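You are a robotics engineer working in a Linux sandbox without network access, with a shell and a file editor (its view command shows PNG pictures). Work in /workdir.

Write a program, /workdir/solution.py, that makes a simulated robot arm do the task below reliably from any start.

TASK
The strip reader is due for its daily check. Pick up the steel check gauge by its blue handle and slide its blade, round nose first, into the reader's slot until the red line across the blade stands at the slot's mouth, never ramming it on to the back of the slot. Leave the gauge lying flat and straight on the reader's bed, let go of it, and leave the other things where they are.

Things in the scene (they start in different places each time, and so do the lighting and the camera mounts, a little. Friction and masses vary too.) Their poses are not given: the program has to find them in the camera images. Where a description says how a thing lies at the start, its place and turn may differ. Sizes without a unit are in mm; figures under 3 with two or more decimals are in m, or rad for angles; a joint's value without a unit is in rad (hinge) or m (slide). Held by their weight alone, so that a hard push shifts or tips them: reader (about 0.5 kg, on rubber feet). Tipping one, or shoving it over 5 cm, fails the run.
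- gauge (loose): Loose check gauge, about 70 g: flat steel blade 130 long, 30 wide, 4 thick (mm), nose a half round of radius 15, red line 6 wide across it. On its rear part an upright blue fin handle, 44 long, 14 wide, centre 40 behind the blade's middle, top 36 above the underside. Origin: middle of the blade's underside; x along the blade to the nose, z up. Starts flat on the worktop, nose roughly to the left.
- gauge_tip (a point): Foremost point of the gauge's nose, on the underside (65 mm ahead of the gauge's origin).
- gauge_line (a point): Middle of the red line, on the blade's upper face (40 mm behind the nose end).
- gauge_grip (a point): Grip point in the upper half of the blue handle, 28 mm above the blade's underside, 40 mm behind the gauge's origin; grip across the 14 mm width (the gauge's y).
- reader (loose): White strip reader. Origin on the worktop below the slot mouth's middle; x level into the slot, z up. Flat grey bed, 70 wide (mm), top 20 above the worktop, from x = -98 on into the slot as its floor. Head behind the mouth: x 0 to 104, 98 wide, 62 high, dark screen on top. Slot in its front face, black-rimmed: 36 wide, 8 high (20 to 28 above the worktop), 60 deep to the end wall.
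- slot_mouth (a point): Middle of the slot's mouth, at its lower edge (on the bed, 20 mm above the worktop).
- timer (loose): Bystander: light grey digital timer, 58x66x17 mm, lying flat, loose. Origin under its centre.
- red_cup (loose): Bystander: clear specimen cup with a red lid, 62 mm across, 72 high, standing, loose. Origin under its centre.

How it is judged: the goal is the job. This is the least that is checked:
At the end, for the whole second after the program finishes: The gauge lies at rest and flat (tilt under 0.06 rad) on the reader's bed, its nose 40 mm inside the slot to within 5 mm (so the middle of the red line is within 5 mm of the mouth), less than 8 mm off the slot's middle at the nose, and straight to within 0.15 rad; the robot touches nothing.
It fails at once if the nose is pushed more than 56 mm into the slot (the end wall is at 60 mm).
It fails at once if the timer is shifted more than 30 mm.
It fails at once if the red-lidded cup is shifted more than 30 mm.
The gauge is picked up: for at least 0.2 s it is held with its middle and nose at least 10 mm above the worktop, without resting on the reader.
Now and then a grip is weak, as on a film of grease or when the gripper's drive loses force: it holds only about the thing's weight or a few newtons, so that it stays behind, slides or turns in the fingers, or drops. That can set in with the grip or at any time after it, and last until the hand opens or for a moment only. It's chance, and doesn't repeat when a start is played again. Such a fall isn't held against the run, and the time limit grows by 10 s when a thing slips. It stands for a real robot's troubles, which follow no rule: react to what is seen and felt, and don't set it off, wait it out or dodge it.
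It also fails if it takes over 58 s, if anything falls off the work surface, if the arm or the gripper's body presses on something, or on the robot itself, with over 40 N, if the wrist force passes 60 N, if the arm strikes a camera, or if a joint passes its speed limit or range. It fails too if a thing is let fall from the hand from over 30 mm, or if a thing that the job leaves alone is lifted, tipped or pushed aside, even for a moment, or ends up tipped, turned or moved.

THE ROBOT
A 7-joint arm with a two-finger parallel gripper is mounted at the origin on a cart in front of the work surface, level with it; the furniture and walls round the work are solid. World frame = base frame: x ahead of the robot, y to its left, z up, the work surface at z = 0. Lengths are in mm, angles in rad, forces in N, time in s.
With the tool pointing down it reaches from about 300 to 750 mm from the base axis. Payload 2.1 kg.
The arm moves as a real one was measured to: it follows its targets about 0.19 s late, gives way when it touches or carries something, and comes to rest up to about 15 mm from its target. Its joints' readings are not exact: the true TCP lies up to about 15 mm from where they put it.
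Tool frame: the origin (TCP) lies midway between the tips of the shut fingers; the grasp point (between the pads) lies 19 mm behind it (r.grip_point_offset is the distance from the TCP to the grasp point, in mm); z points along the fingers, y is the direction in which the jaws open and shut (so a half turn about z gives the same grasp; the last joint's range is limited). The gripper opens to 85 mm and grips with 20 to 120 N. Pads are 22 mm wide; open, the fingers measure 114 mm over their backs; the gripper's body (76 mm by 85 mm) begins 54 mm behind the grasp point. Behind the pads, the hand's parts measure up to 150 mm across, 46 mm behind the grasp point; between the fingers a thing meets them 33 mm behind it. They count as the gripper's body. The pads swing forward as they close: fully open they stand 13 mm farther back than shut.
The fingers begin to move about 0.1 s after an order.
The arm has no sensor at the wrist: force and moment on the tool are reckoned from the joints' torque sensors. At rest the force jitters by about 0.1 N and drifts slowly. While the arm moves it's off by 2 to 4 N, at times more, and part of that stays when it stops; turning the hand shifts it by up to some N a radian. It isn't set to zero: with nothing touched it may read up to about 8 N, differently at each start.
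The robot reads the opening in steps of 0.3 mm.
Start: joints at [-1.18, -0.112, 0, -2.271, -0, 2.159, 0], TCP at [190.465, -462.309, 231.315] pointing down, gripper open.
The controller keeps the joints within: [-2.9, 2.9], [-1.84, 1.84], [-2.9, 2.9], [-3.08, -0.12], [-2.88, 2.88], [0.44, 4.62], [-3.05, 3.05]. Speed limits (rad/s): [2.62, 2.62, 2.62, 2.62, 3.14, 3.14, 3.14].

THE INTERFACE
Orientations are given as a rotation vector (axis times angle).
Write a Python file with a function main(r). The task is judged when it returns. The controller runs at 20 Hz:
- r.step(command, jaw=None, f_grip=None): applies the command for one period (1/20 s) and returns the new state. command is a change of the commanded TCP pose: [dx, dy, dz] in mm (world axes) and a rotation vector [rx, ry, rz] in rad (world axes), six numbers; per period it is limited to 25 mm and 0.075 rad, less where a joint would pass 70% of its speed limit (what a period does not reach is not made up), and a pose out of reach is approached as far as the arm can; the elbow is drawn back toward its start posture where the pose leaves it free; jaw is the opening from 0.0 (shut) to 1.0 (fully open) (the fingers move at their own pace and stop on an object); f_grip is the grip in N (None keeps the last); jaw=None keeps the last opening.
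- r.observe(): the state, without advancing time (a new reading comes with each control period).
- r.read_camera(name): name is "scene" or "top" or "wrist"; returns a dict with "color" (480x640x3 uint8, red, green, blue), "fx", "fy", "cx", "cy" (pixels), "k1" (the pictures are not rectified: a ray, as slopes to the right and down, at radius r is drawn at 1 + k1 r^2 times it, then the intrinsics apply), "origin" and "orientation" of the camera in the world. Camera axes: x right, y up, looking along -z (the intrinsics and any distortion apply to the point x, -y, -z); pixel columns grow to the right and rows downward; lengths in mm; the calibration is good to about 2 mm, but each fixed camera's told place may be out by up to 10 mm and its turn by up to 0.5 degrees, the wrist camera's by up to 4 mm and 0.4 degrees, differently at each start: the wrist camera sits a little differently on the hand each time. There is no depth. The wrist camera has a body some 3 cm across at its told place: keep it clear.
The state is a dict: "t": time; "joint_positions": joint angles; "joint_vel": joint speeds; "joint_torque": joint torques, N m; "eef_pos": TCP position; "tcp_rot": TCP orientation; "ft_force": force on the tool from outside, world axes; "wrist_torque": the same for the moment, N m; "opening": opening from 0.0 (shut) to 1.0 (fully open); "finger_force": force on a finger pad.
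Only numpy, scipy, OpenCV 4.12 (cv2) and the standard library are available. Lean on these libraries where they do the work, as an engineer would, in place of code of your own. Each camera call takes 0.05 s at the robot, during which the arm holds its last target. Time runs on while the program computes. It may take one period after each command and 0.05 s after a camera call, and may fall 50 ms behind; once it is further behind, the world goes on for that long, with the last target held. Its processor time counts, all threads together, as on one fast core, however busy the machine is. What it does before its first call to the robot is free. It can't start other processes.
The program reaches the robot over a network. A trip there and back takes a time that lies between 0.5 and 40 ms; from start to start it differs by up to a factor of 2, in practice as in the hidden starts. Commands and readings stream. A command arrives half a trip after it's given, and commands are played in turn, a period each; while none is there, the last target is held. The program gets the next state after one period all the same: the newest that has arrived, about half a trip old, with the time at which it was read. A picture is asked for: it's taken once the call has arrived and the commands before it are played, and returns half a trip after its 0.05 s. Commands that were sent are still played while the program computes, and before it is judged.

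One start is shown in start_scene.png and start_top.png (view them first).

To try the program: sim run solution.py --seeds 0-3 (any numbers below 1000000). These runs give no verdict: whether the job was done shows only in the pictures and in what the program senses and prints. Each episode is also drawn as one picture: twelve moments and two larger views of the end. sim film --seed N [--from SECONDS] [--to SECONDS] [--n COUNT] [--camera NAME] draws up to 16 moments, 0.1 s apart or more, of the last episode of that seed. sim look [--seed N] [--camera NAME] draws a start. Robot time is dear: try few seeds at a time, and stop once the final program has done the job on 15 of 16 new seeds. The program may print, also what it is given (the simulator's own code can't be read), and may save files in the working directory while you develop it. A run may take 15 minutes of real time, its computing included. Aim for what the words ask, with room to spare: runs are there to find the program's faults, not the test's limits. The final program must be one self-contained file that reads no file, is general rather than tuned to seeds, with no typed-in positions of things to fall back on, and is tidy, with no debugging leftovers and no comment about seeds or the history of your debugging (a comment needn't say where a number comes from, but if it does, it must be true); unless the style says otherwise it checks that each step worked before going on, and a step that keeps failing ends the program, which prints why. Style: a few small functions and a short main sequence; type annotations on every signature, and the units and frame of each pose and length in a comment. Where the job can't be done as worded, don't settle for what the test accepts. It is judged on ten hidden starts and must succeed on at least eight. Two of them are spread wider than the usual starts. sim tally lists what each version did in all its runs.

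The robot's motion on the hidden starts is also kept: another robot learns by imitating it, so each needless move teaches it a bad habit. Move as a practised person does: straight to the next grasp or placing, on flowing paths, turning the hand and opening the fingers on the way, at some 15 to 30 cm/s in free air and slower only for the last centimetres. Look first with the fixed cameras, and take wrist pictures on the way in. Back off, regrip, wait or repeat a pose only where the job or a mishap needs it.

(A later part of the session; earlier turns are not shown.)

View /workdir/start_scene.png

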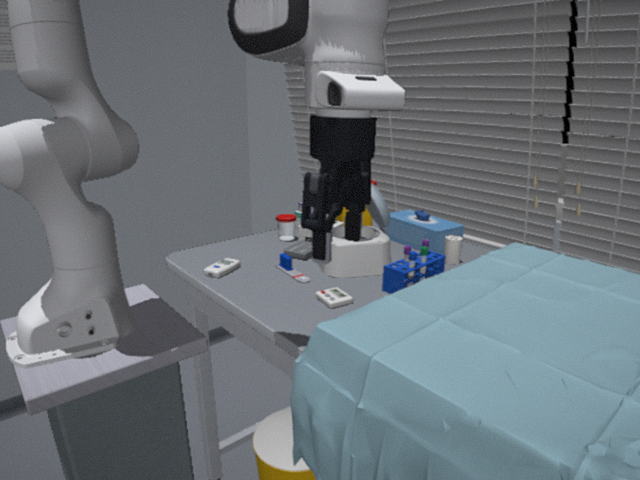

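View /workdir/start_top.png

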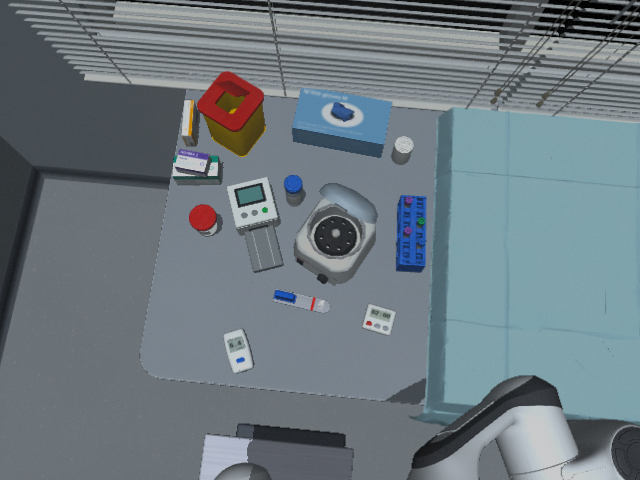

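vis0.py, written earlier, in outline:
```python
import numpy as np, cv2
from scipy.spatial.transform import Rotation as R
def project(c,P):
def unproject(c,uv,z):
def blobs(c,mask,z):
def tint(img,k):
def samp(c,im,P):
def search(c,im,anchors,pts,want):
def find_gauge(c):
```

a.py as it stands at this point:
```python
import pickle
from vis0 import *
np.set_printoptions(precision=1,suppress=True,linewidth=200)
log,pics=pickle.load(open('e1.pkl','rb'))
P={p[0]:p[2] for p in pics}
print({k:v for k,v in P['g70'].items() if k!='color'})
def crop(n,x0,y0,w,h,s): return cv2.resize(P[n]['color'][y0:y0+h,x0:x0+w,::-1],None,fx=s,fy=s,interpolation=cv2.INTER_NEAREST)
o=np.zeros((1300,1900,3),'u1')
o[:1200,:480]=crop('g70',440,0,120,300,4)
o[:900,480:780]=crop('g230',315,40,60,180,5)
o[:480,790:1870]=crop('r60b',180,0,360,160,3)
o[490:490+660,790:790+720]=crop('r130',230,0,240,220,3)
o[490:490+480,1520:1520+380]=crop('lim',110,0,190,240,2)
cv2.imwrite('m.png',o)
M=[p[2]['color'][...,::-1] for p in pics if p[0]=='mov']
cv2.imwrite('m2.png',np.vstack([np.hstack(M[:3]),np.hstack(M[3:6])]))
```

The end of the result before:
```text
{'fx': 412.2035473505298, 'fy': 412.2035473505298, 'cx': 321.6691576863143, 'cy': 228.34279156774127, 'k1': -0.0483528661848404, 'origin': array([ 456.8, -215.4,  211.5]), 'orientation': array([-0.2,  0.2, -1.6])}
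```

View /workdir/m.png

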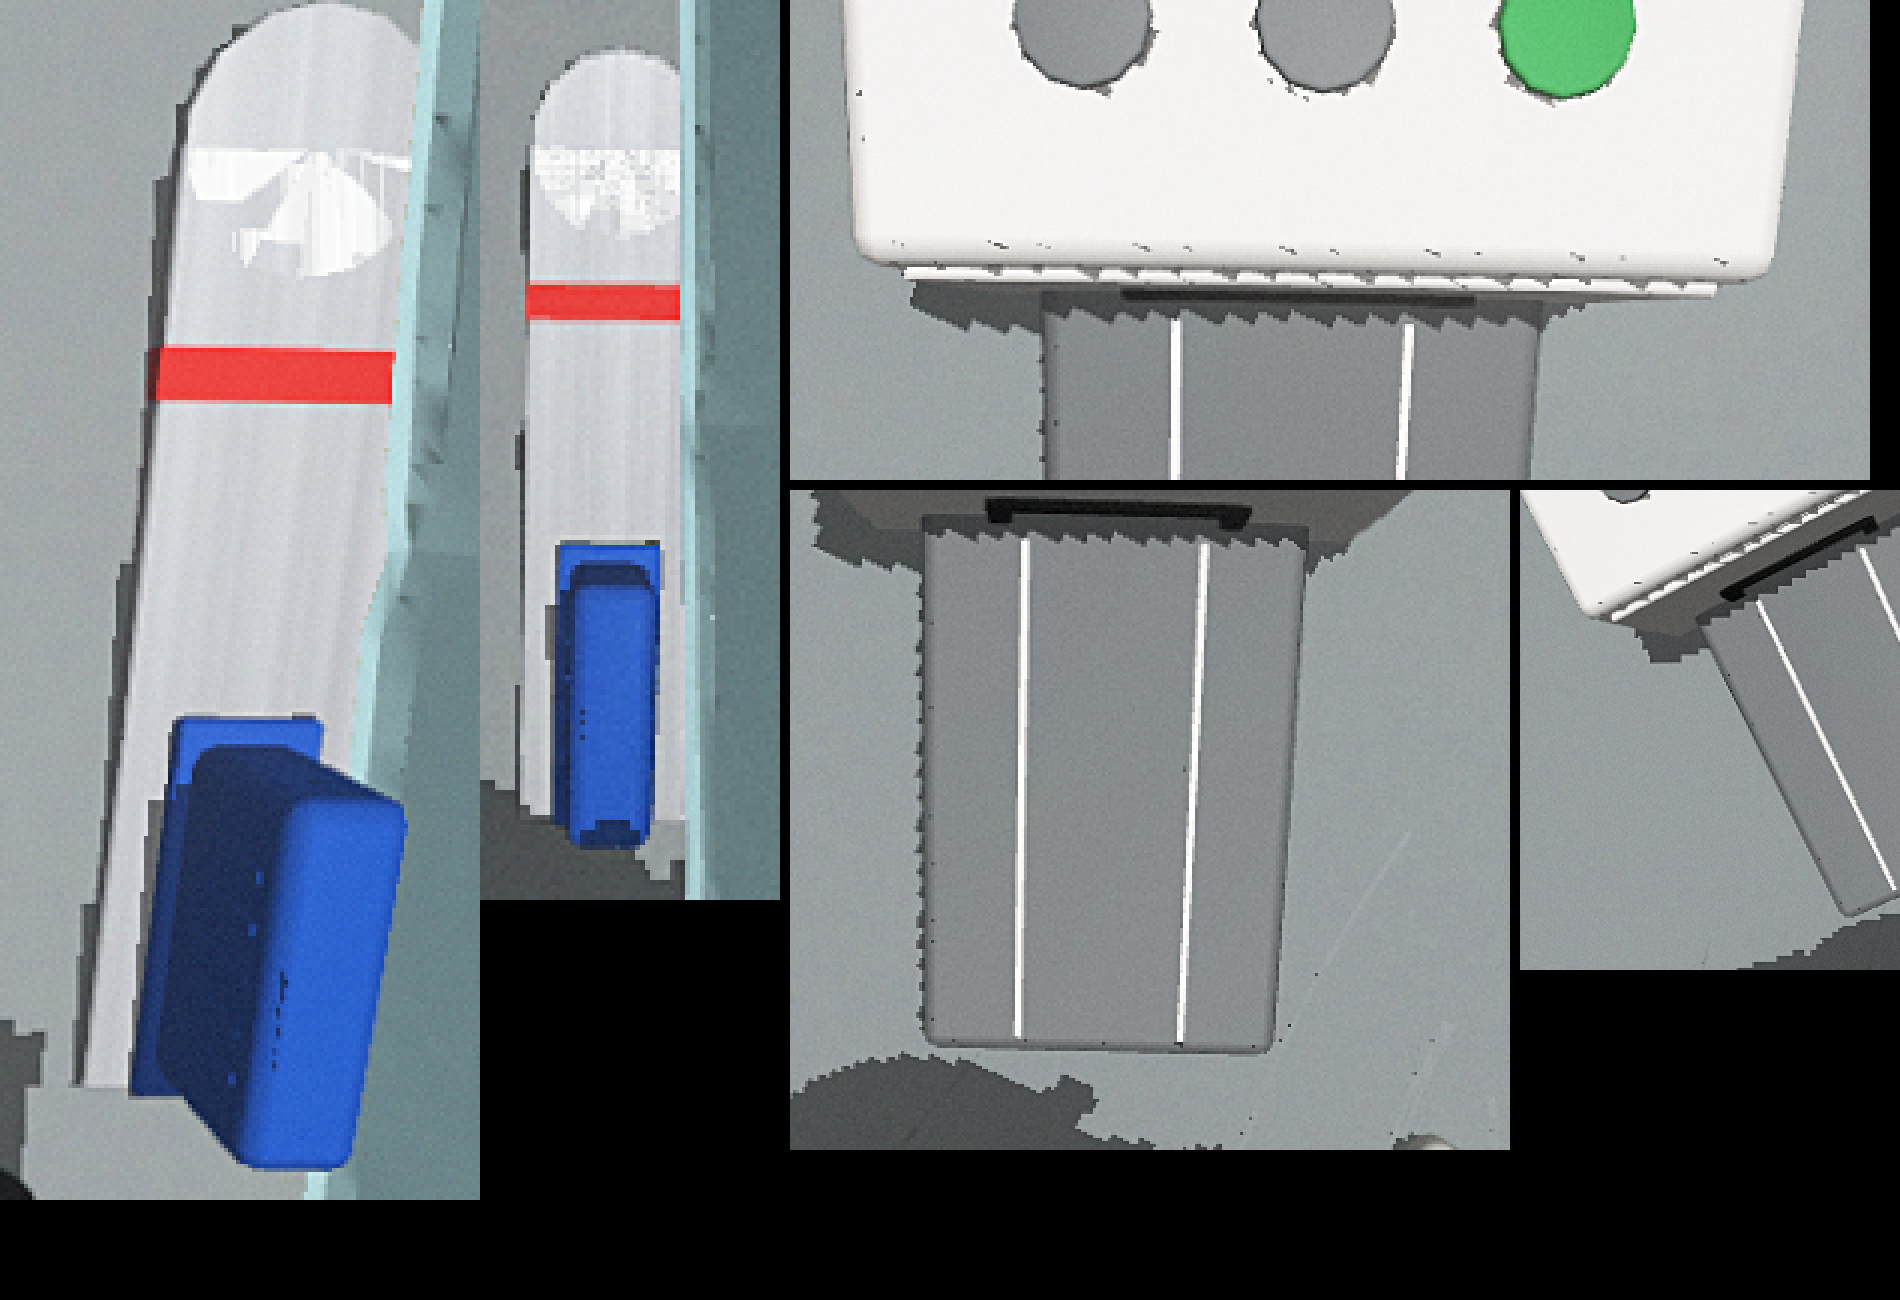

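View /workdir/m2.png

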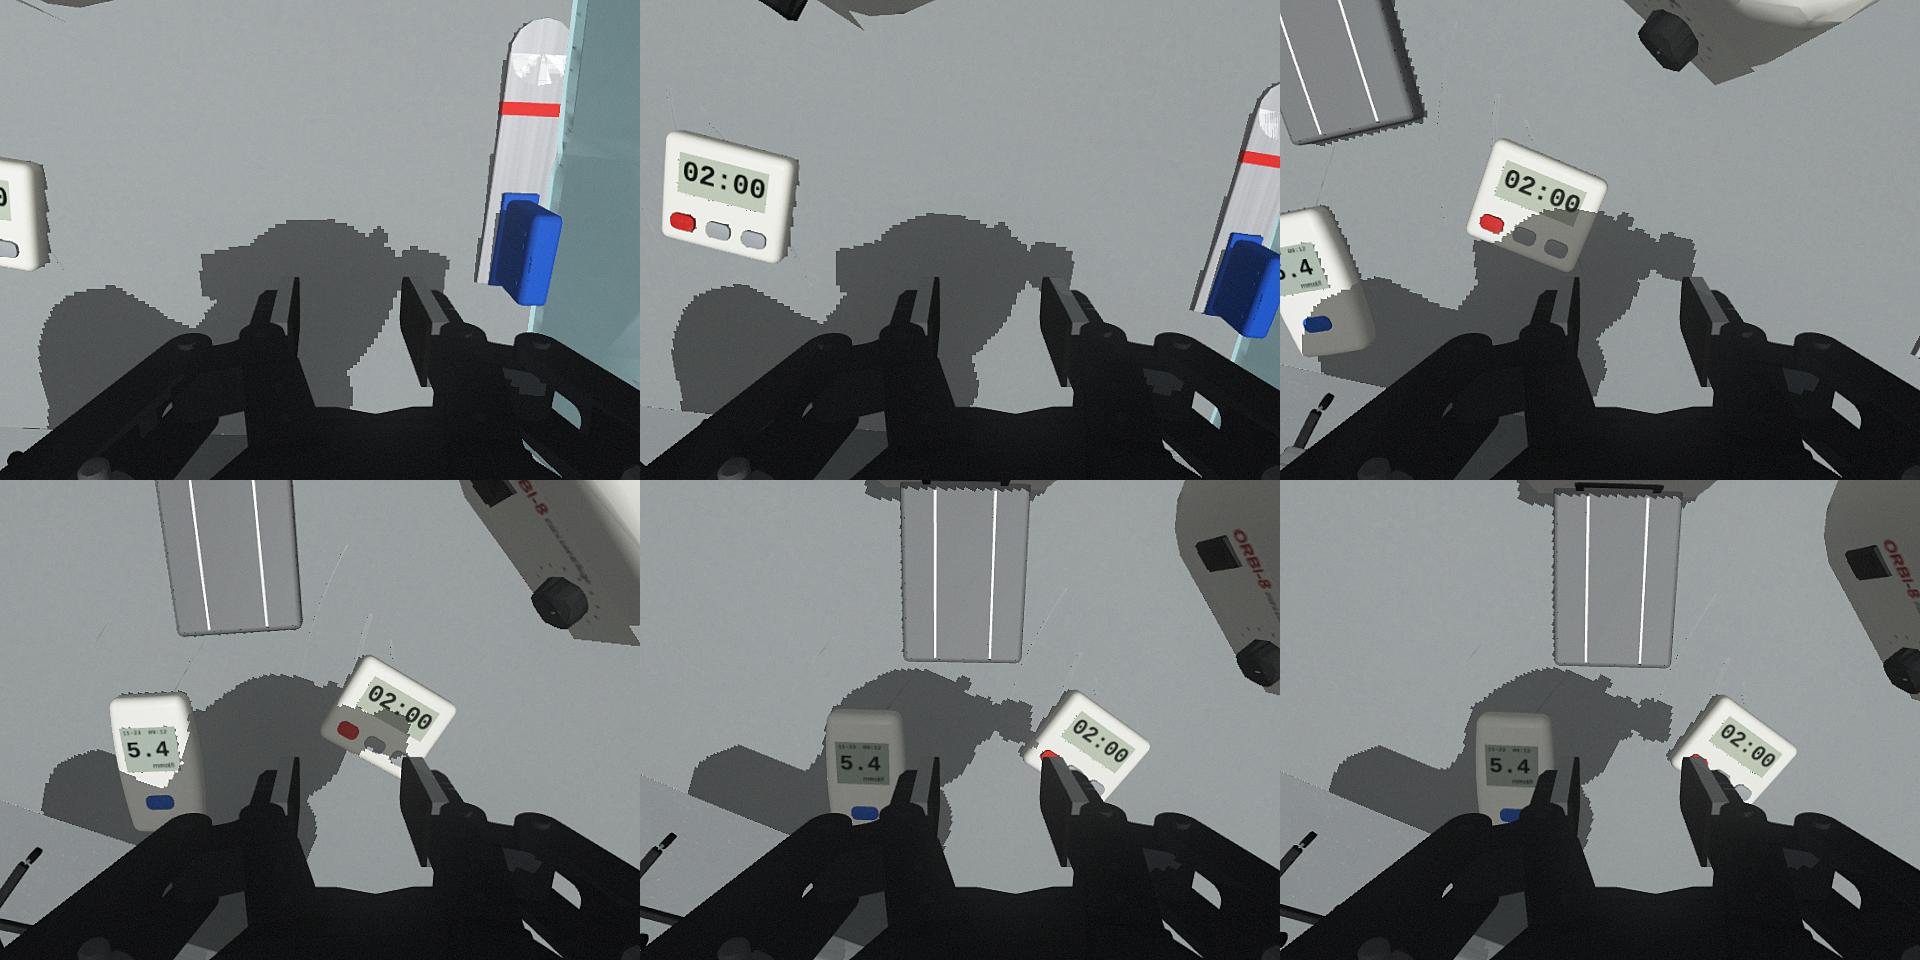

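```bash
cd /workdir; cat > a.py <<'E'
import pickle
from vis0 import *
from scipy.optimize import least_squares
np.set_printoptions(precision=2,suppress=True,linewidth=200)
log,pics=pickle.load(open('e1.pkl','rb'))
P={p[0]:p[2] for p in pics}
def rect(n,o,h,z,xs,ys):
    X,Y=np.meshgrid(xs,ys,indexing='ij');W=np.stack([X,Y,0*X+z],-1)@R.from_euler('z',h).as_matrix().T+[*o,0]
    return samp(P[n],P[n]['color'],W)
from scipy.ndimage import gaussian_filter1d as gf
from scipy.signal import find_peaks
def ed(v,t,o=1,th=.6):
    g=gf(v.astype(float),6,order=o);g=abs(g) if o==1 else -g*12;k=find_peaks(g,th)[0];return np.round(t[k],2)
o=(517.2,118.6);h=.42
t=np.arange(-70,70,.05)
for n in('r130','lim','r60','r60b','r50'):
    print(n,P[n]['origin'])
    for x in(-85,-40,-20):
        v=rect(n,o,h,20,np.arange(x-3,x+3,.5),t).mean((0,2));a=ed(v,t,2,1.2);print('  x',x,a,np.diff(a),ed(v,t,1,.4))
    tx=np.arange(-120,40,.05)
    v=rect(n,o,h,20,tx,np.arange(-5,5,.5)).mean((1,2));print('  along z20',ed(v,tx,1,.4))
    v=rect(n,o,h,62,tx,np.arange(-5,5,.5)).mean((1,2));print('  along z62',ed(v,tx,1,.4))
    v=rect(n,o,h,62,np.arange(6,12,.5),t).mean((0,2));print('  across z62',ed(v,t,1,.4))
o=(435,-301);h=-.03
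for n in('g230','g130','g70'):
    print(n);tx=np.arange(-90,80,.05);t=np.arange(-25,25,.05)
    im=rect(n,o,h,4,tx,np.arange(0,4,.5)).mean(1);print('  red',ed(im[:,0]-im[:,1],tx),'blue',ed(im[:,2]-im[:,0],tx,1,1),'lum',ed(im.mean(1),tx,1,.5))
    im=rect(n,o,h,4,np.arange(-17,-16,.2),t).mean(0);print('  foot',ed(im[:,2]-im[:,0],t,1,1))
    im=rect(n,o,h,4,np.arange(24,26,.2),t).mean(0);print('  redw',ed(im[:,0]-im[:,1],t,1,1))
# lag model
T=np.array([s['t'] for c,s in log]);C=np.array([c[:3] for c,s in log]);M=np.array([s['eef_pos'] for c,s in log])
for a in(.25,.3,.35,.4,.45,.5):
  out=[]
  for d in(0,1,2):
    x=C[0].copy();y=x.copy();Y=[]
    for i in range(len(T)):
        for _ in range(int(round((T[i]-T[i-1])/.05)) if i else 1): x+=a*(C[max(i-d,0)]-x);y+=a*(x-y)
        Y.append(y.copy())
    e=np.array(Y)-M;out.append((e.std(0),np.diff(e,axis=0).std()))
  print(a,out)
E
python3 a.py
```

```text
r130 [473.1  110.47 268.69]
  x -85 [-14.9   42.35] [57.25] [-35.95 -33.95 -32.3  -30.6  -15.45 -14.5   15.8   16.9   18.3   27.4   30.    32.3   33.45  34.75  36.05  37.8   39.65  41.7   42.8   44.45  46.95  48.25]
  x -40 [-35.3  -15.75  17.55  37.8 ] [19.55 33.3  20.25] [-34.9  -33.5  -17.3  -16.25 -15.    16.8   18.15  34.6   35.85  37.3 ]
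  x -20 [-35.45 -16.05  17.7   37.45] [19.4  33.75 19.75] [-35.   -33.65 -16.55 -15.05  16.55  18.2   19.2   34.5   35.8   37.  ]
  along z20 [-103.5   -98.55  -95.3   -92.35  -85.5   -83.7    10.55   14.3    16.95   18.8 ]
  along z62 [-117.25  -93.4   -89.25  -86.55  -84.25  -78.45  -77.      1.3     4.55    6.7     8.3 ]
  across z62 [-42.6  -41.4  -40.2  -18.6   22.25  48.75]
lim [484.35  82.07 269.56]
  x -85 [-35.75 -16.25  16.35] [19.5 32.6] [-68.95 -35.35 -34.   -30.9  -16.75 -15.6   15.75  17.1   34.7   38.05  40.35  60.    67.9 ]
  x -40 [-36.25 -16.35  16.45  35.6 ] [19.9  32.8  19.15] [-35.9  -34.9  -17.15 -15.75  15.5   17.    33.8   35.05]
  x -20 [-36.35 -34.75 -16.4   16.1   35.35] [ 1.6  18.35 32.5  19.25] [-36.   -35.05 -17.3  -15.8   15.45  16.95  33.05  33.95  35.  ]
  along z20 [-110.95 -108.4  -105.3  -102.7   -99.8   -86.5   -85.15    8.7    12.7    15.2    20.9    22.4    24.5    27.65   31.55   33.55]
  along z62 [-95.15 -92.95 -90.15 -87.05 -79.5  -78.25  -0.1    3.     5.1    9.85  11.1   12.85  15.45  20.8   22.45]
  across z62 [-23.9  -23.05 -21.15 -20.   -19.35 -17.6  -16.15 -14.85 -11.75  -9.9   -7.55  -6.3   -4.75  -2.45  -1.3    0.2    3.25   4.35   5.2    7.45   8.8   10.4   12.3   13.9   15.4   18.2   19.35  22.55
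  23.8   24.9   28.9   30.    33.2   34.35  38.95  40.35  42.55  43.6   45.2 ]
r60 [470.8  110.08 202.62]
  x -85 [-16.05 -15.5   16.75  17.45  38.    40.55  42.7   45.2 ] [ 0.55 32.25  0.7  20.55  2.55  2.15  2.5 ] [-34.75 -33.2  -16.45 -15.15  -2.7   -1.1    1.35  13.65  14.55  15.45  16.35  17.85  35.15  36.4   37.4   38.6   39.95  41.05  42.3   43.35  44.7   46.95]
  x -40 [-35.7  -16.6  -16.05  16.95  17.15  35.1   36.75] [19.1   0.55 33.    0.2  17.95  1.65] [-35.35 -34.5  -17.05 -15.55  16.25  17.7   34.1   35.35  36.35]
  x -20 [-36.   -16.7  -16.15  16.55  17.1   33.55  35.05  36.45] [19.3   0.55 32.7   0.55 16.45  1.5   1.4 ] [-35.6  -34.7  -17.2  -15.75  16.15  17.5   33.9   35.3   36.1 ]
  along z20 [-101.5   -98.9   -97.3   -92.1   -89.4   -87.5   -86.6   -85.65  -84.65   -4.3 ]
  along z62 [-93.   -90.9  -88.85 -86.7  -85.4  -80.1  -78.05 -77.2  -75.75 -13.85]
  across z62 []
r60b [515.07 130.6  204.38]
  x -85 [-10.8    4.25   7.5   14.55  25.6 ] [15.05  3.25  7.05 11.05] [-36.15 -34.85 -27.8  -27.05 -19.7  -11.2   -7.9    4.6    7.1   14.95  25.15]
  x -40 [-34.85 -15.15  17.8   30.4   34.75] [19.7  32.95 12.6   4.35] [-34.5  -33.45 -16.05 -14.75  17.3   18.65  23.4   29.9   34.35  35.35  36.35  37.35  41.4   43.6   46.15  48.45  50.95  53.35]
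  x -20 [-35.15 -15.75  17.95  37.55] [19.4 33.7 19.6] [-34.8  -33.7  -16.2  -14.9   17.05  18.4   35.15  36.25  37.2 ]
  along z20 [-105.9  -101.7   -86.7   -47.95  -47.3   -45.25  -44.15    8.5    10.8    13.2    14.75   15.85   18.45   39.  ]
  along z62 [-111.45 -109.25 -105.05 -100.85  -99.1   -97.15  -95.35  -77.95  -66.35  -45.3   -42.95  -40.95  -39.65  -36.55  -34.35    7.05    9.     10.75   12.05   12.95   14.9    30.8    39.65]
  across z62 [-43.65 -40.15 -39.25 -35.8  -34.6  -29.35 -27.1  -24.9  -23.7  -20.55 -19.4  -16.8  -15.05 -13.25 -10.15  -8.85  -5.05  -3.7   -1.15   3.8    6.05   7.4   10.95  15.65  16.85  19.4   21.15  23.15
  25.95  28.15  30.65  31.55  34.8   39.2   45.55]
r50 [514.27 130.31 194.4 ]
  x -85 [-33.9  -26.1   -9.65  -3.5    3.4   14.25  18.7 ] [ 7.8  16.45  6.15  6.9  10.85  4.45] [-33.35 -31.55 -25.65 -16.65  -9.05  -4.15   3.8   13.75  17.9   19.15]
  x -40 [-34.6  -15.35 -14.85  18.2   26.2   38.1   51.5 ] [19.25  0.5  33.05  8.   11.9  13.4 ] [-34.3  -33.15 -15.8  -14.45  -4.1   16.3   17.7   18.85  25.7   32.15  35.5   37.8   41.55  43.8   46.2   48.65  51.05  53.5   55.9 ]
  x -20 [-34.85 -15.55 -15.1   18.3   37.95] [19.3   0.45 33.4  19.65] [-34.5  -33.45 -16.   -14.7   17.4   18.75  35.35  36.6   37.6 ]
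  along z20 [-93.6  -70.05 -48.25 -45.35 -43.4  -42.35   8.75  11.    12.5   13.7   15.2   16.35  19.2   39.7 ]
  along z62 [-108.9   -97.05  -70.65  -52.65  -43.15  -40.8   -39.2   -36.15  -34.7   -32.5     6.85    7.3     8.8    10.05   10.9    12.05   12.95   15.05   31.     32.3    33.9 ]
  across z62 [-43.4  -40.   -38.95 -35.45 -34.25 -27.85 -26.1  -23.75 -22.8  -22.1  -20.1  -18.85 -16.15 -14.8  -12.7   -9.35  -8.3   -5.2   -0.65   0.2    1.35   4.2    6.1    7.7   11.35  15.75  17.    19.65
  22.3   23.3   26.    28.15  30.65  31.4   38.95  41.95  45.  ]
g230
  red [-66.45 -23.7  -19.4  -16.65  21.6   27.5 ] blue [-72.   -68.35 -66.45 -23.75 -19.75 -16.65  21.6   27.5 ] lum [-72.05 -68.3  -66.45 -23.75 -19.45 -17.7  -16.45  21.65  27.5   39.75  44.55  46.95  49.35  64.5 ]
  foot [-12.25  -8.65   9.  ]
  redw [-11.6  -10.45  14.95]
g130
  red [-19.4  -16.55  22.    28.3 ] blue [-19.5  -16.35  22.    28.3 ] lum [-68.35 -19.45 -17.35 -15.95  22.    28.2   65.35]
  foot [-13.85  -9.8    4.3    8.3 ]
  redw [-13.45  14.4   15.5 ]
g70
  red [-20.15 -16.9   21.85  28.2 ] blue [-20.15 -16.85  21.85  28.2 ] lum [-70.85 -68.5  -20.15 -17.6  -16.5   21.9   28.2   40.35  41.55  47.45  50.3   65.6   66.55]
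  foot [-14.4   -9.65   7.45   8.3 ]
  redw [-14.3   14.15  15.55]
0.25 [(array([4.36, 4.12, 3.34]), np.float64(0.5126792599426653)), (array([5.37, 6.06, 3.9 ]), np.float64(0.5779162752400295)), (array([6.51, 8.21, 4.92]), np.float64(0.6837116723736358))]
0.3 [(array([3.47, 2.42, 3.27]), np.float64(0.44485348566545624)), (array([4.12, 3.59, 2.98]), np.float64(0.45441055047252593)), (array([5.09, 5.57, 3.53]), np.float64(0.5332760059543542))]
0.35 [(array([3.31, 2.83, 3.93]), np.float64(0.46017142099162206)), (array([3.51, 2.34, 3.  ]), np.float64(0.4058755665880931)), (array([4.2 , 3.77, 2.84]), np.float64(0.4368264842255667))]
0.4 [(array([3.52, 3.93, 4.72]), np.float64(0.5178336058116513)), (array([3.32, 2.36, 3.47]), np.float64(0.41640529231172135)), (array([3.69, 2.65, 2.73]), np.float64(0.3913124902266204))]
0.45 [(array([3.87, 4.98, 5.45]), np.float64(0.5886465942211965)), (array([3.37, 3.03, 4.04]), np.float64(0.4600251982865041)), (array([3.43, 2.19, 2.96]), np.float64(0.3884480049894721))]
0.5 [(array([4.23, 5.88, 6.08]), np.float64(0.6595584172606079)), (array([3.53, 3.77, 4.6 ]), np.float64(0.5165505074077427)), (array([3.34, 2.29, 3.32]), np.float64(0.4138865129765229))]
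```

```bash
cd /workdir; cat > solution.py <<'E'
"""Pick up the check gauge and slide it into the strip reader up to its red line.

The top camera gives rough poses; the wrist camera refines them on the way by fitting edge
models. The hand grips with its camera over the blade, so that blade and slot show in the same
picture and the errors of the arm's readings cancel.

Lengths are in mm, angles in rad, forces in N, times in s. A Pose is a 4x4 matrix, in the world
frame unless its comment names another.
"""
from dataclasses import dataclass
from typing import Any, Callable

import cv2
import numpy as np
from scipy.ndimage import gaussian_filter1d, maximum_filter1d
from scipy.spatial.transform import Rotation

Array = np.ndarray
Pose = np.ndarray


def pose(x: float = 0, y: float = 0, z: float = 0,
         yaw: float = 0, pitch: float = 0, roll: float = 0) -> Pose:
    """Pose from a shift (mm) and turns (rad) about z, then the new y, then the new x."""
    out = np.eye(4)
    out[:3, :3] = Rotation.from_euler("ZYX", [yaw, pitch, roll]).as_matrix()
    out[:3, 3] = x, y, z
    return out


def coords(p: Pose) -> Array:
    """The inverse of pose(): x, y, z (mm), yaw, pitch, roll (rad)."""
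    return np.r_[p[:3, 3], Rotation.from_matrix(p[:3, :3]).as_euler("ZYX")]


def from_rotvec(origin: Array, rotvec: Array) -> Pose:
    """Pose from an origin (mm) and a rotation vector (rad) in the same frame."""
    out = np.eye(4)
    out[:3, :3], out[:3, 3] = Rotation.from_rotvec(rotvec).as_matrix(), origin
    return out


def apply(p: Pose, points: Array) -> Array:
    """Points (mm) given in p's frame, expressed in the frame that p is given in."""
    return points @ p[:3, :3].T + p[:3, 3]


def wrap(angle: float) -> float:
    """The same angle (rad) between -pi and pi."""
    return (angle + np.pi) % (2 * np.pi) - np.pi


def box(x: tuple, y: tuple, z: tuple) -> Array:
    """Corners of the box with the given ranges (mm, any frame)."""
    return np.array(np.meshgrid(x, y, z), float).reshape(3, -1).T


def edge(a: tuple, b: tuple, count: int, tint: tuple, stripe: bool = False) -> Array:
    """Rows (point, tangent, tint, stripe) along an edge from a to b (mm, object frame).

    Seen from above, the tint is stronger to the edge's left, or on it if it is a thin stripe.
    """
    along = np.subtract(b, a) / np.linalg.norm(np.subtract(b, a))
    return np.array([[*p, *along, *tint, stripe] for p in np.linspace(a, b, count)])


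inv = np.linalg.inv

# ---------------------------------------------------------------- the things and the hand

RED, GREEN, BLUE = (1, -.5, -.5), (-.5, 1, -.5), (-.5, -.5, 1)  # weights on a pixel's colours
LIGHT, DARK = (1 / 3,) * 3, (-1 / 3,) * 3

# Gauge frame, mm.
NOSE, GRIP = np.array([65., 0, 0]), np.array([-40., 0, 31])
BLADE, HANDLE = box((-65, 66), (-16, 16), (0, 4)), box((-62, -18), (-7, 7), (4, 36))
NOSE_ARC = [(50 + 15 * np.cos(a), 15 * np.sin(a), 4) for a in np.linspace(-1.4, 1.4, 15)]
GAUGE_EDGES = np.vstack([
    edge((28, -12, 4), (28, 12, 4), 10, RED), edge((22, 12, 4), (22, -12, 4), 10, RED),
    edge((23.5, -15, 4), (26.5, -15, 4), 4, RED), edge((26.5, 15, 4), (23.5, 15, 4), 4, RED),
    edge((-16, -7, 6), (-16, 7, 6), 10, BLUE),
    edge((-18, 9, 6), (-60, 9, 6), 10, BLUE), edge((-60, -9, 6), (-18, -9, 6), 10, BLUE),
    *[edge((a, -15, 4), (b, -15, 4), 6, LIGHT) for a, b in ((-14, 18), (32, 50))],
    *[edge((b, 15, 4), (a, 15, 4), 6, LIGHT) for a, b in ((-14, 18), (32, 50))],
    *[edge(a, b, 1, LIGHT) for a, b in zip(NOSE_ARC, NOSE_ARC[1:])]])

# Reader frame, mm.
BED_TOP, HEAD_TOP, DEPTH = 20., 62., 40.
HEAD = box((-1, 104), (-49, 49), (BED_TOP + 8, HEAD_TOP))
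READER_EDGES = np.vstack([
    *[edge((-92, y, 20), (-4, y, 20), 20, LIGHT, stripe=True) for y in (-16.5, 16.5)],
    edge((-98, 31, 18.5), (-98, -31, 18.5), 16, DARK),
    edge((-94, -35, 18.5), (-6, -35, 18.5), 16, DARK),
    edge((-6, 35, 18.5), (-94, 35, 18.5), 16, DARK)])

LEAN = 0.28  # rad the hand leans back from the nose, which points its camera straight down
FLIP = pose(pitch=np.pi)  # tool frame in a z-up frame whose x points to the camera's side
HANDLE_WIDTH, JAW_TRAVEL, JAW_OPEN = 14., 85., 34.  # mm between the pads
GRIP_FORCE = 60.  # N
CARRY_HEIGHT = 100.  # mm from the worktop to the blade, above the clutter that the nose sweeps
FAST, NEAR, SLIDE = 280., 130., 50.  # mm/s in free air, close to things, and in the slot

# How far a guess may be out: x, y, z (mm), yaw, pitch, roll (rad), in the thing's own frame.
ROUGH = np.array([15, 15, 8, .06, .006, .006])
KNOWN = np.array([2, 2, 2, .02, .006, .004])
FALLEN = np.array([15, 15, 15, .06, .05, .02])
IN_HAND = np.array([3, .3, 3, .003, .05, .003])


class Mishap(Exception):
    """A step did not work, but the job can be taken up again."""


class Failure(Exception):
    """The job cannot go on."""


# ---------------------------------------------------------------- seeing

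class Picture:
    """One colour picture with its camera model."""

    def __init__(self, shot: dict) -> None:
        self.color, self.k1 = shot["color"], shot["k1"]
        self.focal = np.array([shot["fx"], shot["fy"]])  # px
        self.centre = np.array([shot["cx"], shot["cy"]])  # px
        # Camera pose with x right, y down and z ahead.
        self.camera = from_rotvec(shot["origin"], shot["orientation"]) @ np.diag([1, -1, -1, 1])
        self.view = inv(self.camera)
        self.last_row = self.color.shape[0] - 1.  # px; the fingers may hide the rows below it

    def project(self, frame: Pose, points: Array) -> Array:
        """Pixels of points (mm) given in frame."""
        p = apply(self.view @ frame, points)
        slope = p[..., :2] / np.maximum(p[..., 2:], 1)
        squared = np.minimum((slope ** 2).sum(-1, keepdims=True), 2)
        return self.centre + self.focal * slope * (1 + self.k1 * squared)

    def sample(self, pixels: Array) -> Array:
        """Colours at a two-dimensional array of pixels."""
        return cv2.remap(self.color, pixels.astype(np.float32), None, cv2.INTER_LINEAR,
                         borderMode=cv2.BORDER_REPLICATE).astype(np.float32)

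    def spots(self, channel: int, z: float) -> Array:
        """World x, y (mm) of the small patches of one pure colour, if they lie at height z."""
        c = cv2.split(self.color)
        lead = cv2.subtract(c[channel], cv2.max(c[channel - 1], c[channel - 2]))
        mask = (lead > c[channel] // 5 + 4).astype(np.uint8)
        _, _, stats, centres = cv2.connectedComponentsWithStats(mask)
        found = []
        for pixel in centres[1:][(stats[1:, 4] >= 6) & (stats[1:, 4] <= 200)]:
            slope = cv2.undistortPoints((pixel - self.centre) / self.focal, np.eye(3),
                                        np.array([self.k1, 0, 0, 0])).ravel()
            ray, eye = self.camera[:3, :3] @ np.r_[slope, 1], self.camera[:3, 3]
            found.append((eye + ray * (z - eye[2]) / ray[2])[:2])
        return np.array([p for p in found if 200 < np.hypot(*p) < 850])


def match(picture: Picture, spots: Array, anchor: tuple, points: Array, tints: Array,
          pattern: Array) -> Pose | None:
    """Pose on the worktop at which a pattern of tints shows best, or None if it shows nowhere.

    The anchor (x, y) and the pattern's points are in mm, object frame; the anchor is tried on
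    each of the spots (mm, world).
    """
    want = (pattern - pattern.mean(0)).ravel()
    local = points - [*anchor, 0]

    def best(spot: Array, yaws: Array) -> tuple:
        turned = local @ Rotation.from_euler("z", -yaws).as_matrix()
        rgb = picture.sample(picture.project(pose(*spot), turned))
        seen = np.clip(np.log(rgb + 20) @ tints.T, 0, None)
        seen = (seen - seen.mean(1, keepdims=True)).reshape(len(yaws), -1)
        score = seen @ want / (np.linalg.norm(seen, axis=1) * np.linalg.norm(want) + 1e-9)
        return score.max(), yaws[score.argmax()], *spot

    if not len(spots):
        return None
    _, yaw, x, y = max(best(spot, np.arange(0, 6.28, .14)) for spot in spots)
    score, yaw, x, y = best(np.array([x, y]), yaw + np.arange(-.14, .14, .01))
    return pose(x, y, 0, yaw) @ pose(-anchor[0], -anchor[1]) if score > .6 else None


def find_gauge(top: Picture) -> Pose | None:
    """Rough pose of the gauge, from its red line and blue handle."""
    x, y = np.mgrid[-73:45:3., -18:19:3.].reshape(2, -1)  # mm, gauge frame
    line, handle = (abs(x - 25) < 3) & (abs(y) < 15), (abs(x + 40) < 24) & (abs(y) < 9)
    return match(top, top.spots(0, 4), (25, 0), np.c_[x, y, np.where(x < -5, 22, 4)],
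                 np.array([RED, BLUE]), np.c_[line, handle].astype(float))


def find_reader(top: Picture) -> Pose | None:
    """Rough pose of the reader, from the screen and buttons on its head."""
    x, y = np.mgrid[9:100:4., -44:45:4.].reshape(2, -1)  # mm, reader frame
    shade = np.ones_like(x)
    shade[(abs(x - 68) < 23) & (abs(y) < 33)] = 0
    shade[(abs(x - 68) < 18) & (abs(y) < 28)] = .6
    shade[np.hypot(x - 25, (y + 12) % 24 - 12) + (abs(y) > 36) * 24 < 7] = .6
    return match(top, top.spots(1, HEAD_TOP), (25, -24), np.c_[x, y, np.full_like(x, HEAD_TOP)],
                 np.array([LIGHT]), shade[:, None])


def trace(picture: Picture, edges: Array, guess: Pose, blockers: list, reach: int) -> tuple:
    """Look for the edges up to reach px from where the guess puts them.

    Blockers are the corners (mm, world) of boxes that may hide edges. Returns the points found
    (mm, object frame), their pixels and image normals, and how many should have been in view.
    """
    at = picture.project(guess, edges[:, :3])
    along = picture.project(guess, edges[:, :3] + edges[:, 3:6]) - at
    normal = np.c_[-along[:, 1], along[:, 0]] / (np.linalg.norm(along, axis=1)[:, None] + 1e-9)
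    clear = np.zeros(picture.color.shape[:2], np.uint8)
    clear[3:max(int(picture.last_row), 3), 3:-3] = 1
    for corners in blockers:
        hull = cv2.convexHull(picture.project(np.eye(4), corners).round().astype(np.int32))
        cv2.fillConvexPoly(clear, hull, 0)

    steps = np.arange(-reach - 8, reach + 8.1, .5)  # px along each normal
    pixels = (at[:, None] + steps[:, None] * normal[:, None]).astype(np.float32)
    free = cv2.remap(clear, pixels, None, cv2.INTER_NEAREST)
    rgb = picture.sample(pixels)
    tint = np.einsum("nsc,nc->ns", rgb, edges[:, 6:9])
    contrast = np.where(edges[:, 9:] > 0, -20 * gaussian_filter1d(tint, 3, order=2),
                        -5 * gaussian_filter1d(tint, 2, order=1))
    contrast /= rgb.mean((1, 2))[:, None] + 10

    # All edges vote on a common shift in the picture; each then takes its peak near that.
    middle, rows = len(steps) // 2, np.arange(len(at))
    shifts = np.mgrid[-reach:reach + 1:2, -reach:reach + 1:2].reshape(2, -1).T
    shifts = shifts[np.hypot(*shifts.T) <= reach]
    index = middle + np.rint(2 * shifts @ normal.T).astype(int)
    votes = maximum_filter1d(np.clip(contrast * free, 0, .3), 9)[rows, index].sum(1)
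    index = index[votes.argmax()]
    near = abs(np.arange(len(steps)) - index[:, None]) <= (10 if reach else 4)
    peak = np.where(near, contrast, -np.inf).argmax(1)
    before, top, after = (contrast[rows, peak + k] for k in (-1, 0, 1))
    offset = steps[peak] + .25 * (before - after) / np.minimum(before - 2 * top + after, -1e-9)
    in_view = (free[rows, index] & free[rows, index + 3]) > 0
    ok = in_view & (top > .06) & (top >= np.maximum(before, after))
    return edges[ok, :3], (at + offset[:, None] * normal)[ok], normal[ok], in_view.sum()


def fit(picture: Picture, edges: Array, guess: Pose, spread: Array, blockers: list,
        reach: int) -> Pose | None:
    """Pose near the guess that puts the edges where they show, or None if too few of them do."""
    probes = [pose(*row) for row in np.diag(spread * .01)]
    change, found = np.zeros(6), guess  # change is in units of spread
    for window, scale in ((reach, 2.), (0, 1.), (0, .6)):  # px
        points, pixels, normal, in_view = trace(picture, edges, found, blockers, window)
        if len(points) < 20:
            return None
        miss, *moved = [((picture.project(found @ p, points) - pixels) * normal).sum(1)
                        for p in [np.eye(4), *probes]]
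        slope, step = (np.array(moved) - miss).T / .01, np.zeros(6)
        for relax in (8, 3, 1, 1):  # least squares, giving less and less weight to outliers
            weighted = slope.T / (1 + ((miss + slope @ step) / (scale * relax)) ** 2)
            step = -np.linalg.solve(weighted @ slope + np.eye(6), weighted @ miss + change)
        change += step
        found = guess @ pose(*change * spread)
    agree = (abs(miss + slope @ step) < 1).sum()
    return found if agree >= max(25, .45 * in_view) else None


def level(p: Pose) -> Pose:
    """The pose without its tilt."""
    return pose(*coords(p)[:4])


# ---------------------------------------------------------------- moving

class Arm:
    """Leads the hand along smooth paths and trims out the arm's tracking error.

    Six-vectors are the coords() of the TCP pose times FLIP (mm and rad, world), yaw unwrapped.
    """
    PERIOD = .05  # s
    TRIM_LIMIT = np.array([16, 16, 16, .05, .05, .05])

    def __init__(self, r: Any) -> None:
        self.r, self.state = r, r.observe()
        self.home = self.hand
        self.path = coords(self.hand @ FLIP)  # where the planned path is now
        self.sent = self.path.copy()  # what the controller has been told
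        self.lagged = np.tile(self.path, (3, 1))  # the path, delayed as the arm delays it
        self.velocity, self.trim, self.left = np.zeros(6), np.zeros(6), np.zeros(6)
        self.yaw = self.path[3]  # unwrapped yaw of the goal
        self.jaw, self.force = JAW_OPEN, GRIP_FORCE
        self.looked, self.skipped = 0., 0  # time of the last picture, periods that it took

    @property
    def hand(self) -> Pose:
        return from_rotvec(self.state["eef_pos"], self.state["tcp_rot"])

    @property
    def time(self) -> float:
        return self.state["t"]

    @property
    def gap(self) -> float:
        """Distance between the pads, mm."""
        return self.state["opening"] * JAW_TRAVEL

    @property
    def to_go(self) -> float:
        """Level distance (mm) still to be covered by the planned path of TCP or nose."""
        return max(np.hypot(*self.left[:2]), abs(self.left[3]) * (NOSE - GRIP)[0])

    def look(self, name: str = "wrist") -> Picture:
        picture = Picture(self.r.read_camera(name))
        if name == "wrist":
            fingers = np.array([-15., 0, 4])  # mm, tool frame: just ahead of the fingertips
            picture.last_row = picture.project(self.hand, fingers)[1]
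        self.looked, self.skipped = self.time, 1
        return picture

    def choose_turn(self, goal: Pose) -> None:
        """Turn to the goal the way that the last joint allows.

        That joint is at one end of its range whenever the camera points away from the base.
        """
        x, y, _, yaw = coords(goal @ FLIP)[:4]
        outward = np.arctan2(y, x)
        options = [a for a in yaw + 2 * np.pi * np.arange(-1, 3)
                   if -.05 <= a - outward <= 2 * np.pi + .05]
        self.yaw = min(options, key=lambda a: abs(a - self.path[3]))

    def advance(self, target: Array, speed: float) -> None:
        """Move the path one period towards the target, at up to speed mm/s."""
        left = target - self.path
        limit = np.array([speed, speed, speed, 1.4, .5, .5])  # per s
        brake = np.array([550, 550, 550, 3.5, 2, 2])  # per s^2
        size = abs(left) + 1e-9
        size[:2] = np.hypot(*size[:2])
        rate = np.minimum(np.minimum(limit, np.sqrt(2 * brake * size)) / size, 7)  # per s
        rate[[0, 1, 3]] = rate[[0, 1, 3]].min()  # travel and turn end together
        most = 1.6 * brake * self.PERIOD
        self.velocity += np.clip(left * rate - self.velocity, -most, most)
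        self.path = self.path + self.velocity * self.PERIOD
        self.left = target - self.path

    def toward(self, goal: Pose, speed: float) -> None:
        """Move the TCP towards the goal for one period, at up to speed mm/s."""
        target = coords(goal @ FLIP)
        self.yaw = target[3] = self.yaw + wrap(target[3] - self.yaw)
        error = self.lagged[2] - coords(self.hand @ FLIP)
        error[3] = wrap(error[3])
        self.trim = np.clip(self.trim + .12 * error, -self.TRIM_LIMIT, self.TRIM_LIMIT)
        for _ in range(1 + self.skipped):
            self.advance(target, speed)
            for k in range(3):
                self.lagged[k] += .4 * ((self.lagged[k - 1] if k else self.path) - self.lagged[k])
        self.skipped = 0

        extra = self.trim + np.clip(.4 * error, -self.TRIM_LIMIT / 4, self.TRIM_LIMIT / 4)
        step = self.path + extra - self.sent
        step[:3] /= max(1, np.linalg.norm(step[:3]) / 24)
        step[3:] /= max(1, np.linalg.norm(step[3:]) / .072)
        turn = pose(*self.sent + step)[:3, :3] @ pose(*self.sent)[:3, :3].T
        self.sent += step
        self.state = self.r.step(np.r_[step[:3], Rotation.from_matrix(turn).as_rotvec()],
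                                 jaw=self.jaw / JAW_TRAVEL, f_grip=self.force)

    def move(self, goal: Callable[[], Pose], speed: float, done: Callable[[], bool],
             watch: Callable[[], None] | None = None, every: float = .3,
             guard: float = 25., timeout: float = 7.) -> None:
        """Follow a goal until done, calling watch for a picture every so many seconds.

        It is a mishap if the force on the tool changes by guard N or the time runs out.
        """
        start, unloaded = self.time, self.state["ft_force"]
        while True:
            self.toward(goal(), speed)
            if done():
                return
            if np.linalg.norm(self.state["ft_force"] - unloaded) > guard:
                raise Mishap("the hand met something")
            if self.time > start + timeout:
                raise Mishap("a move did not reach its goal")
            if watch and self.time >= self.looked + every:
                watch()

    def halt(self) -> None:
        """Drop the planned path and stop pressing: go on from where the hand is."""
        here = coords(self.hand @ FLIP)
        here[3] = self.yaw = self.path[3] + wrap(here[3] - self.path[3])
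        self.path, self.lagged = here, np.tile(here, (3, 1))
        self.velocity, self.trim = np.zeros(6), np.zeros(6)


def raised(p: Pose, height: float) -> Pose:
    """The pose, height mm higher."""
    return pose(z=height) @ p


# ---------------------------------------------------------------- the job

@dataclass
class Job:
    """What is known so far."""
    arm: Arm
    grasp: Pose  # the intended TCP pose, gauge frame
    gauge: Pose  # where the gauge last lay
    reader: Pose
    held: Pose | None = None  # the gauge in the tool frame, while it is gripped
    gauge_spread: Array | None = None  # doubt about the gauge until the wrist camera has seen it
    reader_seen: float = -np.inf  # s, when the wrist camera last saw the reader

    def in_reader(self) -> Array:
        """coords() of the gauge's nose in the reader frame."""
        gauge = self.gauge if self.held is None else self.arm.hand @ self.held
        return coords(inv(self.reader) @ gauge @ pose(*NOSE))

    def hand_for(self, x: float, height: float) -> Pose:
        """TCP pose that holds the nose at x (mm, reader frame), height mm above the bed."""
        return self.reader @ pose(x - NOSE[0], 0, BED_TOP + height) @ inv(self.held)

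    def fit_gauge(self, picture: Picture, guess: Pose, spread: Array, reach: int) -> Pose | None:
        blockers = [apply(guess, HANDLE), apply(self.reader, HEAD)]
        if guess[2, 3] > self.reader[2, 3] + HEAD_TOP:
            blockers.pop()
        return fit(picture, GAUGE_EDGES, guess, spread, blockers, reach)

    def see_reader(self, picture: Picture, gauge: Pose) -> None:
        known = np.isfinite(self.reader_seen)
        found = fit(picture, READER_EDGES, level(self.reader), KNOWN if known else ROUGH,
                    [apply(gauge, BLADE), apply(gauge, HANDLE)], 6 if known else 40)
        if found is not None:
            self.reader, self.reader_seen = found, self.arm.time

    def watch_gauge(self) -> None:
        """Refine the pose of the gauge where it lies."""
        rough = self.gauge_spread is not None
        found = self.fit_gauge(self.arm.look(), self.gauge if not rough else level(self.gauge),
                               self.gauge_spread if rough else KNOWN, 50 if rough else 12)
        if found is None:
            return
        if self.gauge_spread is ROUGH:  # the top camera is out by much the same at the reader
            self.reader = pose(*(found - self.gauge)[:3, 3]) @ self.reader
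        self.gauge, self.gauge_spread = found, None

    def watch_load(self) -> None:
        """Check how the gauge sits in the fingers, and look for the reader if it is close."""
        picture = self.arm.look()
        hand = picture.camera @ self.mount
        found = self.fit_gauge(picture, hand @ self.held, IN_HAND, 12)
        if found is None:
            raise Mishap("the gauge slipped in the fingers")
        if np.hypot(*self.in_reader()[:2]) < 130:
            self.see_reader(picture, found)


def survey(r: Any) -> Job:
    """Find gauge and reader with the top camera."""
    arm = Arm(r)
    grasp = pose(*GRIP, pitch=-LEAN) @ FLIP @ pose(z=r.grip_point_offset)
    for _ in range(3):
        top = arm.look("top")
        gauge, reader = find_gauge(top), find_reader(top)
        if gauge is not None and reader is not None:
            return Job(arm, grasp, gauge, reader, gauge_spread=ROUGH)
    raise Failure(f"the top camera does not show the {'gauge' if gauge is None else 'reader'}")


def pick(job: Job) -> None:
    """Swing over the handle, come down on it and grip."""
    arm = job.arm

    def goal() -> Pose:
        return job.gauge @ job.grasp

    def aside() -> float:
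        return np.hypot(*(goal() - arm.hand)[:2, 3])

    def funnel() -> Pose:
        """The grasp, raised for as long as the fingers might miss the handle."""
        if job.gauge_spread is not None:
            return raised(goal(), 90)
        return raised(goal(), np.clip(5 * (max(aside(), arm.to_go) - 4), 0, 40))

    arm.choose_turn(goal())
    arm.move(lambda: raised(goal(), np.clip(.7 * arm.to_go + 60, 100, 200)), FAST,
             lambda: arm.to_go < 40)
    arm.move(funnel, NEAR, lambda: np.linalg.norm((goal() - arm.hand)[:3, 3]) < 2.5,
             job.watch_gauge, every=.25, guard=12., timeout=4.)
    arm.jaw, grip, start = 0., goal(), arm.time
    arm.move(lambda: grip, SLIDE, lambda: arm.state["finger_force"] > 15 or arm.time > start + 1)
    if abs(arm.gap - HANDLE_WIDTH) > 3:
        raise Mishap("the fingers missed the handle")
    picture = arm.look()
    job.mount = picture.view @ arm.hand
    found = job.fit_gauge(picture, job.gauge, KNOWN, 16)
    if found is None:
        raise Mishap("the gauge does not show in the fingers")
    job.gauge, job.held = found, inv(arm.hand) @ found


def carry(job: Job) -> None:
    """Lift the gauge and bring it down over the bed, its nose in front of the slot."""
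    arm, lifted = job.arm, raised(job.arm.hand, CARRY_HEIGHT)
    arm.move(lambda: lifted, FAST, lambda: arm.left[2] < 45, job.watch_load)
    high = CARRY_HEIGHT - BED_TOP
    arm.choose_turn(job.hand_for(-18, high))
    arm.move(lambda: job.hand_for(-18, high), FAST, lambda: arm.to_go < 100, job.watch_load, .5)
    arm.move(lambda: job.hand_for(-18, high), FAST,
             lambda: arm.to_go < 25 and np.isfinite(job.reader_seen), job.watch_load, .2)
    arm.move(lambda: job.hand_for(-18, 1), NEAR, lambda: job.in_reader()[2] < BED_TOP + 14,
             job.watch_load, guard=12.)


def insert(job: Job) -> None:
    """Slide the blade in to the red line and set it on the bed."""
    arm = job.arm

    def lined_up() -> bool:
        x, y, z = job.in_reader()[:3]
        return x > 0 or (abs(y) < 2 and z < BED_TOP + 2.5)

    arm.move(lambda: job.hand_for(-4, 1), SLIDE, lined_up, job.watch_load, guard=10.)
    arm.move(lambda: job.hand_for(DEPTH, 1), SLIDE, lambda: job.in_reader()[0] > DEPTH - 10,
             job.watch_load, guard=10.)
    arm.move(lambda: job.hand_for(DEPTH, -.5), SLIDE,
             lambda: abs(job.in_reader()[0] - DEPTH) < 1 and job.in_reader()[2] < BED_TOP + .7,
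             job.watch_load, guard=10.)


def release(job: Job) -> None:
    """Open the fingers and lift the hand clear."""
    arm, here = job.arm, job.arm.hand
    if job.held is not None:
        job.gauge, job.held = here @ job.held, None
    arm.jaw = JAW_OPEN
    arm.move(lambda: here, SLIDE, lambda: arm.gap > HANDLE_WIDTH + 8)
    arm.move(lambda: raised(here, 70), NEAR, lambda: arm.hand[2, 3] > here[2, 3] + 60)


def confirm(job: Job) -> None:
    """Check in one picture that the gauge lies flat and straight with its line at the mouth."""
    picture = job.arm.look()
    found = job.fit_gauge(picture, job.gauge, KNOWN, 20)
    if found is None:
        raise Mishap("the gauge does not show where it was left")
    job.gauge = found
    job.see_reader(picture, found)
    x, y, z, yaw, pitch, roll = job.in_reader()
    print(f"nose {x:.1f} mm in, {y:.1f} mm off the middle, turned {yaw:.3f} rad", z, pitch, roll)


def main(r: Any) -> None:
    job = survey(r)
    pick(job)
    carry(job)
    insert(job)
    release(job)
    confirm(job)
E
cat > rec.py <<'E'

# ======== development recorder
import pickle as _pk, time as _tm, traceback as _tb
_main=main;_LOG=dict(steps=[],fits=[],pics=[]);_fit=fit;_J=[None]
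def fit(picture,edges,guess,spread,blockers,reach,*a):
    t=_tm.process_time();out=_fit(picture,edges,guess,spread,blockers,reach,*a)
    _LOG['fits'].append(dict(pic=len(_LOG['pics'])-1,kind='g' if edges is GAUGE_EDGES else 'r',guess=guess,spread=spread,blockers=blockers,reach=reach,out=out,last_row=picture.last_row,cpu=_tm.process_time()-t))
    return out
_survey=survey
def survey(r):
    _J[0]=_survey(r);return _J[0]
class _W:
    def __init__(s,r): s.r=r;s.grip_point_offset=r.grip_point_offset
    def observe(s): return s.r.observe()
    def read_camera(s,n):
        c=s.r.read_camera(n);_LOG['pics'].append((n,s.r.observe(),c));return c
    def step(s,c,jaw=None,f_grip=None):
        import sys
        f=sys._getframe(1);names=[]
        while f and len(names)<5: names.append((f.f_code.co_name,f.f_lineno));f=f.f_back
        ph=[n for n in names if n[0] not in('toward','move')][0]
        j=_J[0]
        c,jaw,f_grip=_inject(s,ph,j,c,jaw,f_grip)
        st=s.r.step(c,jaw=jaw,f_grip=f_grip)
        _LOG['steps'].append(dict(c=c,s=st,ph=ph,path=j.arm.path.copy(),trim=j.arm.trim.copy(),rel=j.in_reader(),held=j.held));return st
def _inject(s,ph,j,c,jaw,f): return c,jaw,f
def main(r):
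    try: _main(_W(r))
    except Exception: print(_tb.format_exc()[-600:])
    key='%.0f_%.0f'%tuple(_LOG['pics'][0][2]['origin'][:2]*10);print('log',key)
    _pk.dump(_LOG,open(f'logs/{key}.pkl','wb'))
E
mkdir -p logs
cat > t0.py <<'E'
import pickle,time
from solution import *
np.set_printoptions(precision=3,suppress=True,linewidth=200)
s,d=pickle.load(open('d0.pkl','rb'))
c=d['top'];import vis0
for i in range(80):
    c['color']=cv2.imread(f'pics/look_{i+1}.png')[...,::-1].copy()
    t=time.time();p=Picture(c);g=find_gauge(p);r=find_reader(p);t=time.time()-t
    if g is None or r is None: print(i,g is None,r is None);continue
    g0=vis0.find_gauge(c);r0=vis0.find_reader(c);g=coords(g);r=coords(r)
    e=np.r_[g[:2]-g0[0],wrap(g[3]-g0[1]),r[:2]-r0[0],wrap(r[3]-r0[1])]
    if i<3 or abs(e[[0,1,3,4]]).max()>5 or abs(e[[2,5]]).max()>.05:print(i,e,t)
log,pics=pickle.load(open('e1.pkl','rb'))
for n,s,c,*_ in pics[2:]:
    p=Picture(c);p.last_row=262;t=time.time()
    G=pose(427.5,-297,0,-.052);g=fit(p,GAUGE_EDGES,G,ROUGH,[apply(G,HANDLE)],50);r=fit(p,READER_EDGES,pose(517,112,0,.40),ROUGH,[],40)
    print(n,None if g is None else coords(g),None if r is None else coords(r),round(time.time()-t,3))
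E
python3 t0.py
```

```text
0 [-0.144  0.13  -0.008 -1.783 -0.078  0.002] 0.09514284133911133
1 [-0.035 -0.023  0.002 -1.842 -0.701 -0.011] 0.06969022750854492
2 [ 0.988  0.404  0.043 -1.645  0.295  0.   ] 0.04814004898071289
g230 [ 434.581 -300.949   -1.01    -0.045   -0.       0.   ] None 0.035
g130 [ 435.168 -300.798    2.345   -0.046   -0.001    0.   ] None 0.033
scene None None 0.033
g70 [ 434.953 -300.613    2.564   -0.049    0.       0.001] None 0.027
mov [ 435.058 -300.39     2.993   -0.05    -0.001    0.001] None 0.029
mov [ 435.327 -301.209    1.936   -0.057   -0.      -0.   ] None 0.023
mov None [524.621 125.916  -1.382   0.423  -0.     -0.   ] 0.026
mov None [528.84  123.413   6.387   0.416  -0.     -0.001] 0.028
mov None [528.873 124.611   6.547   0.414   0.     -0.   ] 0.027
mov None [528.948 124.872   6.981   0.413  -0.     -0.   ] 0.024
r130 None [528.962 124.758   6.836   0.412   0.     -0.   ] 0.026
lim None [528.409 122.624   4.371   0.415  -0.     -0.001] 0.019
r60 None [514.486 117.706   5.422   0.409  -0.     -0.   ] 0.022
r60b None [514.128 118.641   5.628   0.412  -0.     -0.   ] 0.025
r50 None [513.997 118.9     5.539   0.412   0.      0.   ] 0.023
```

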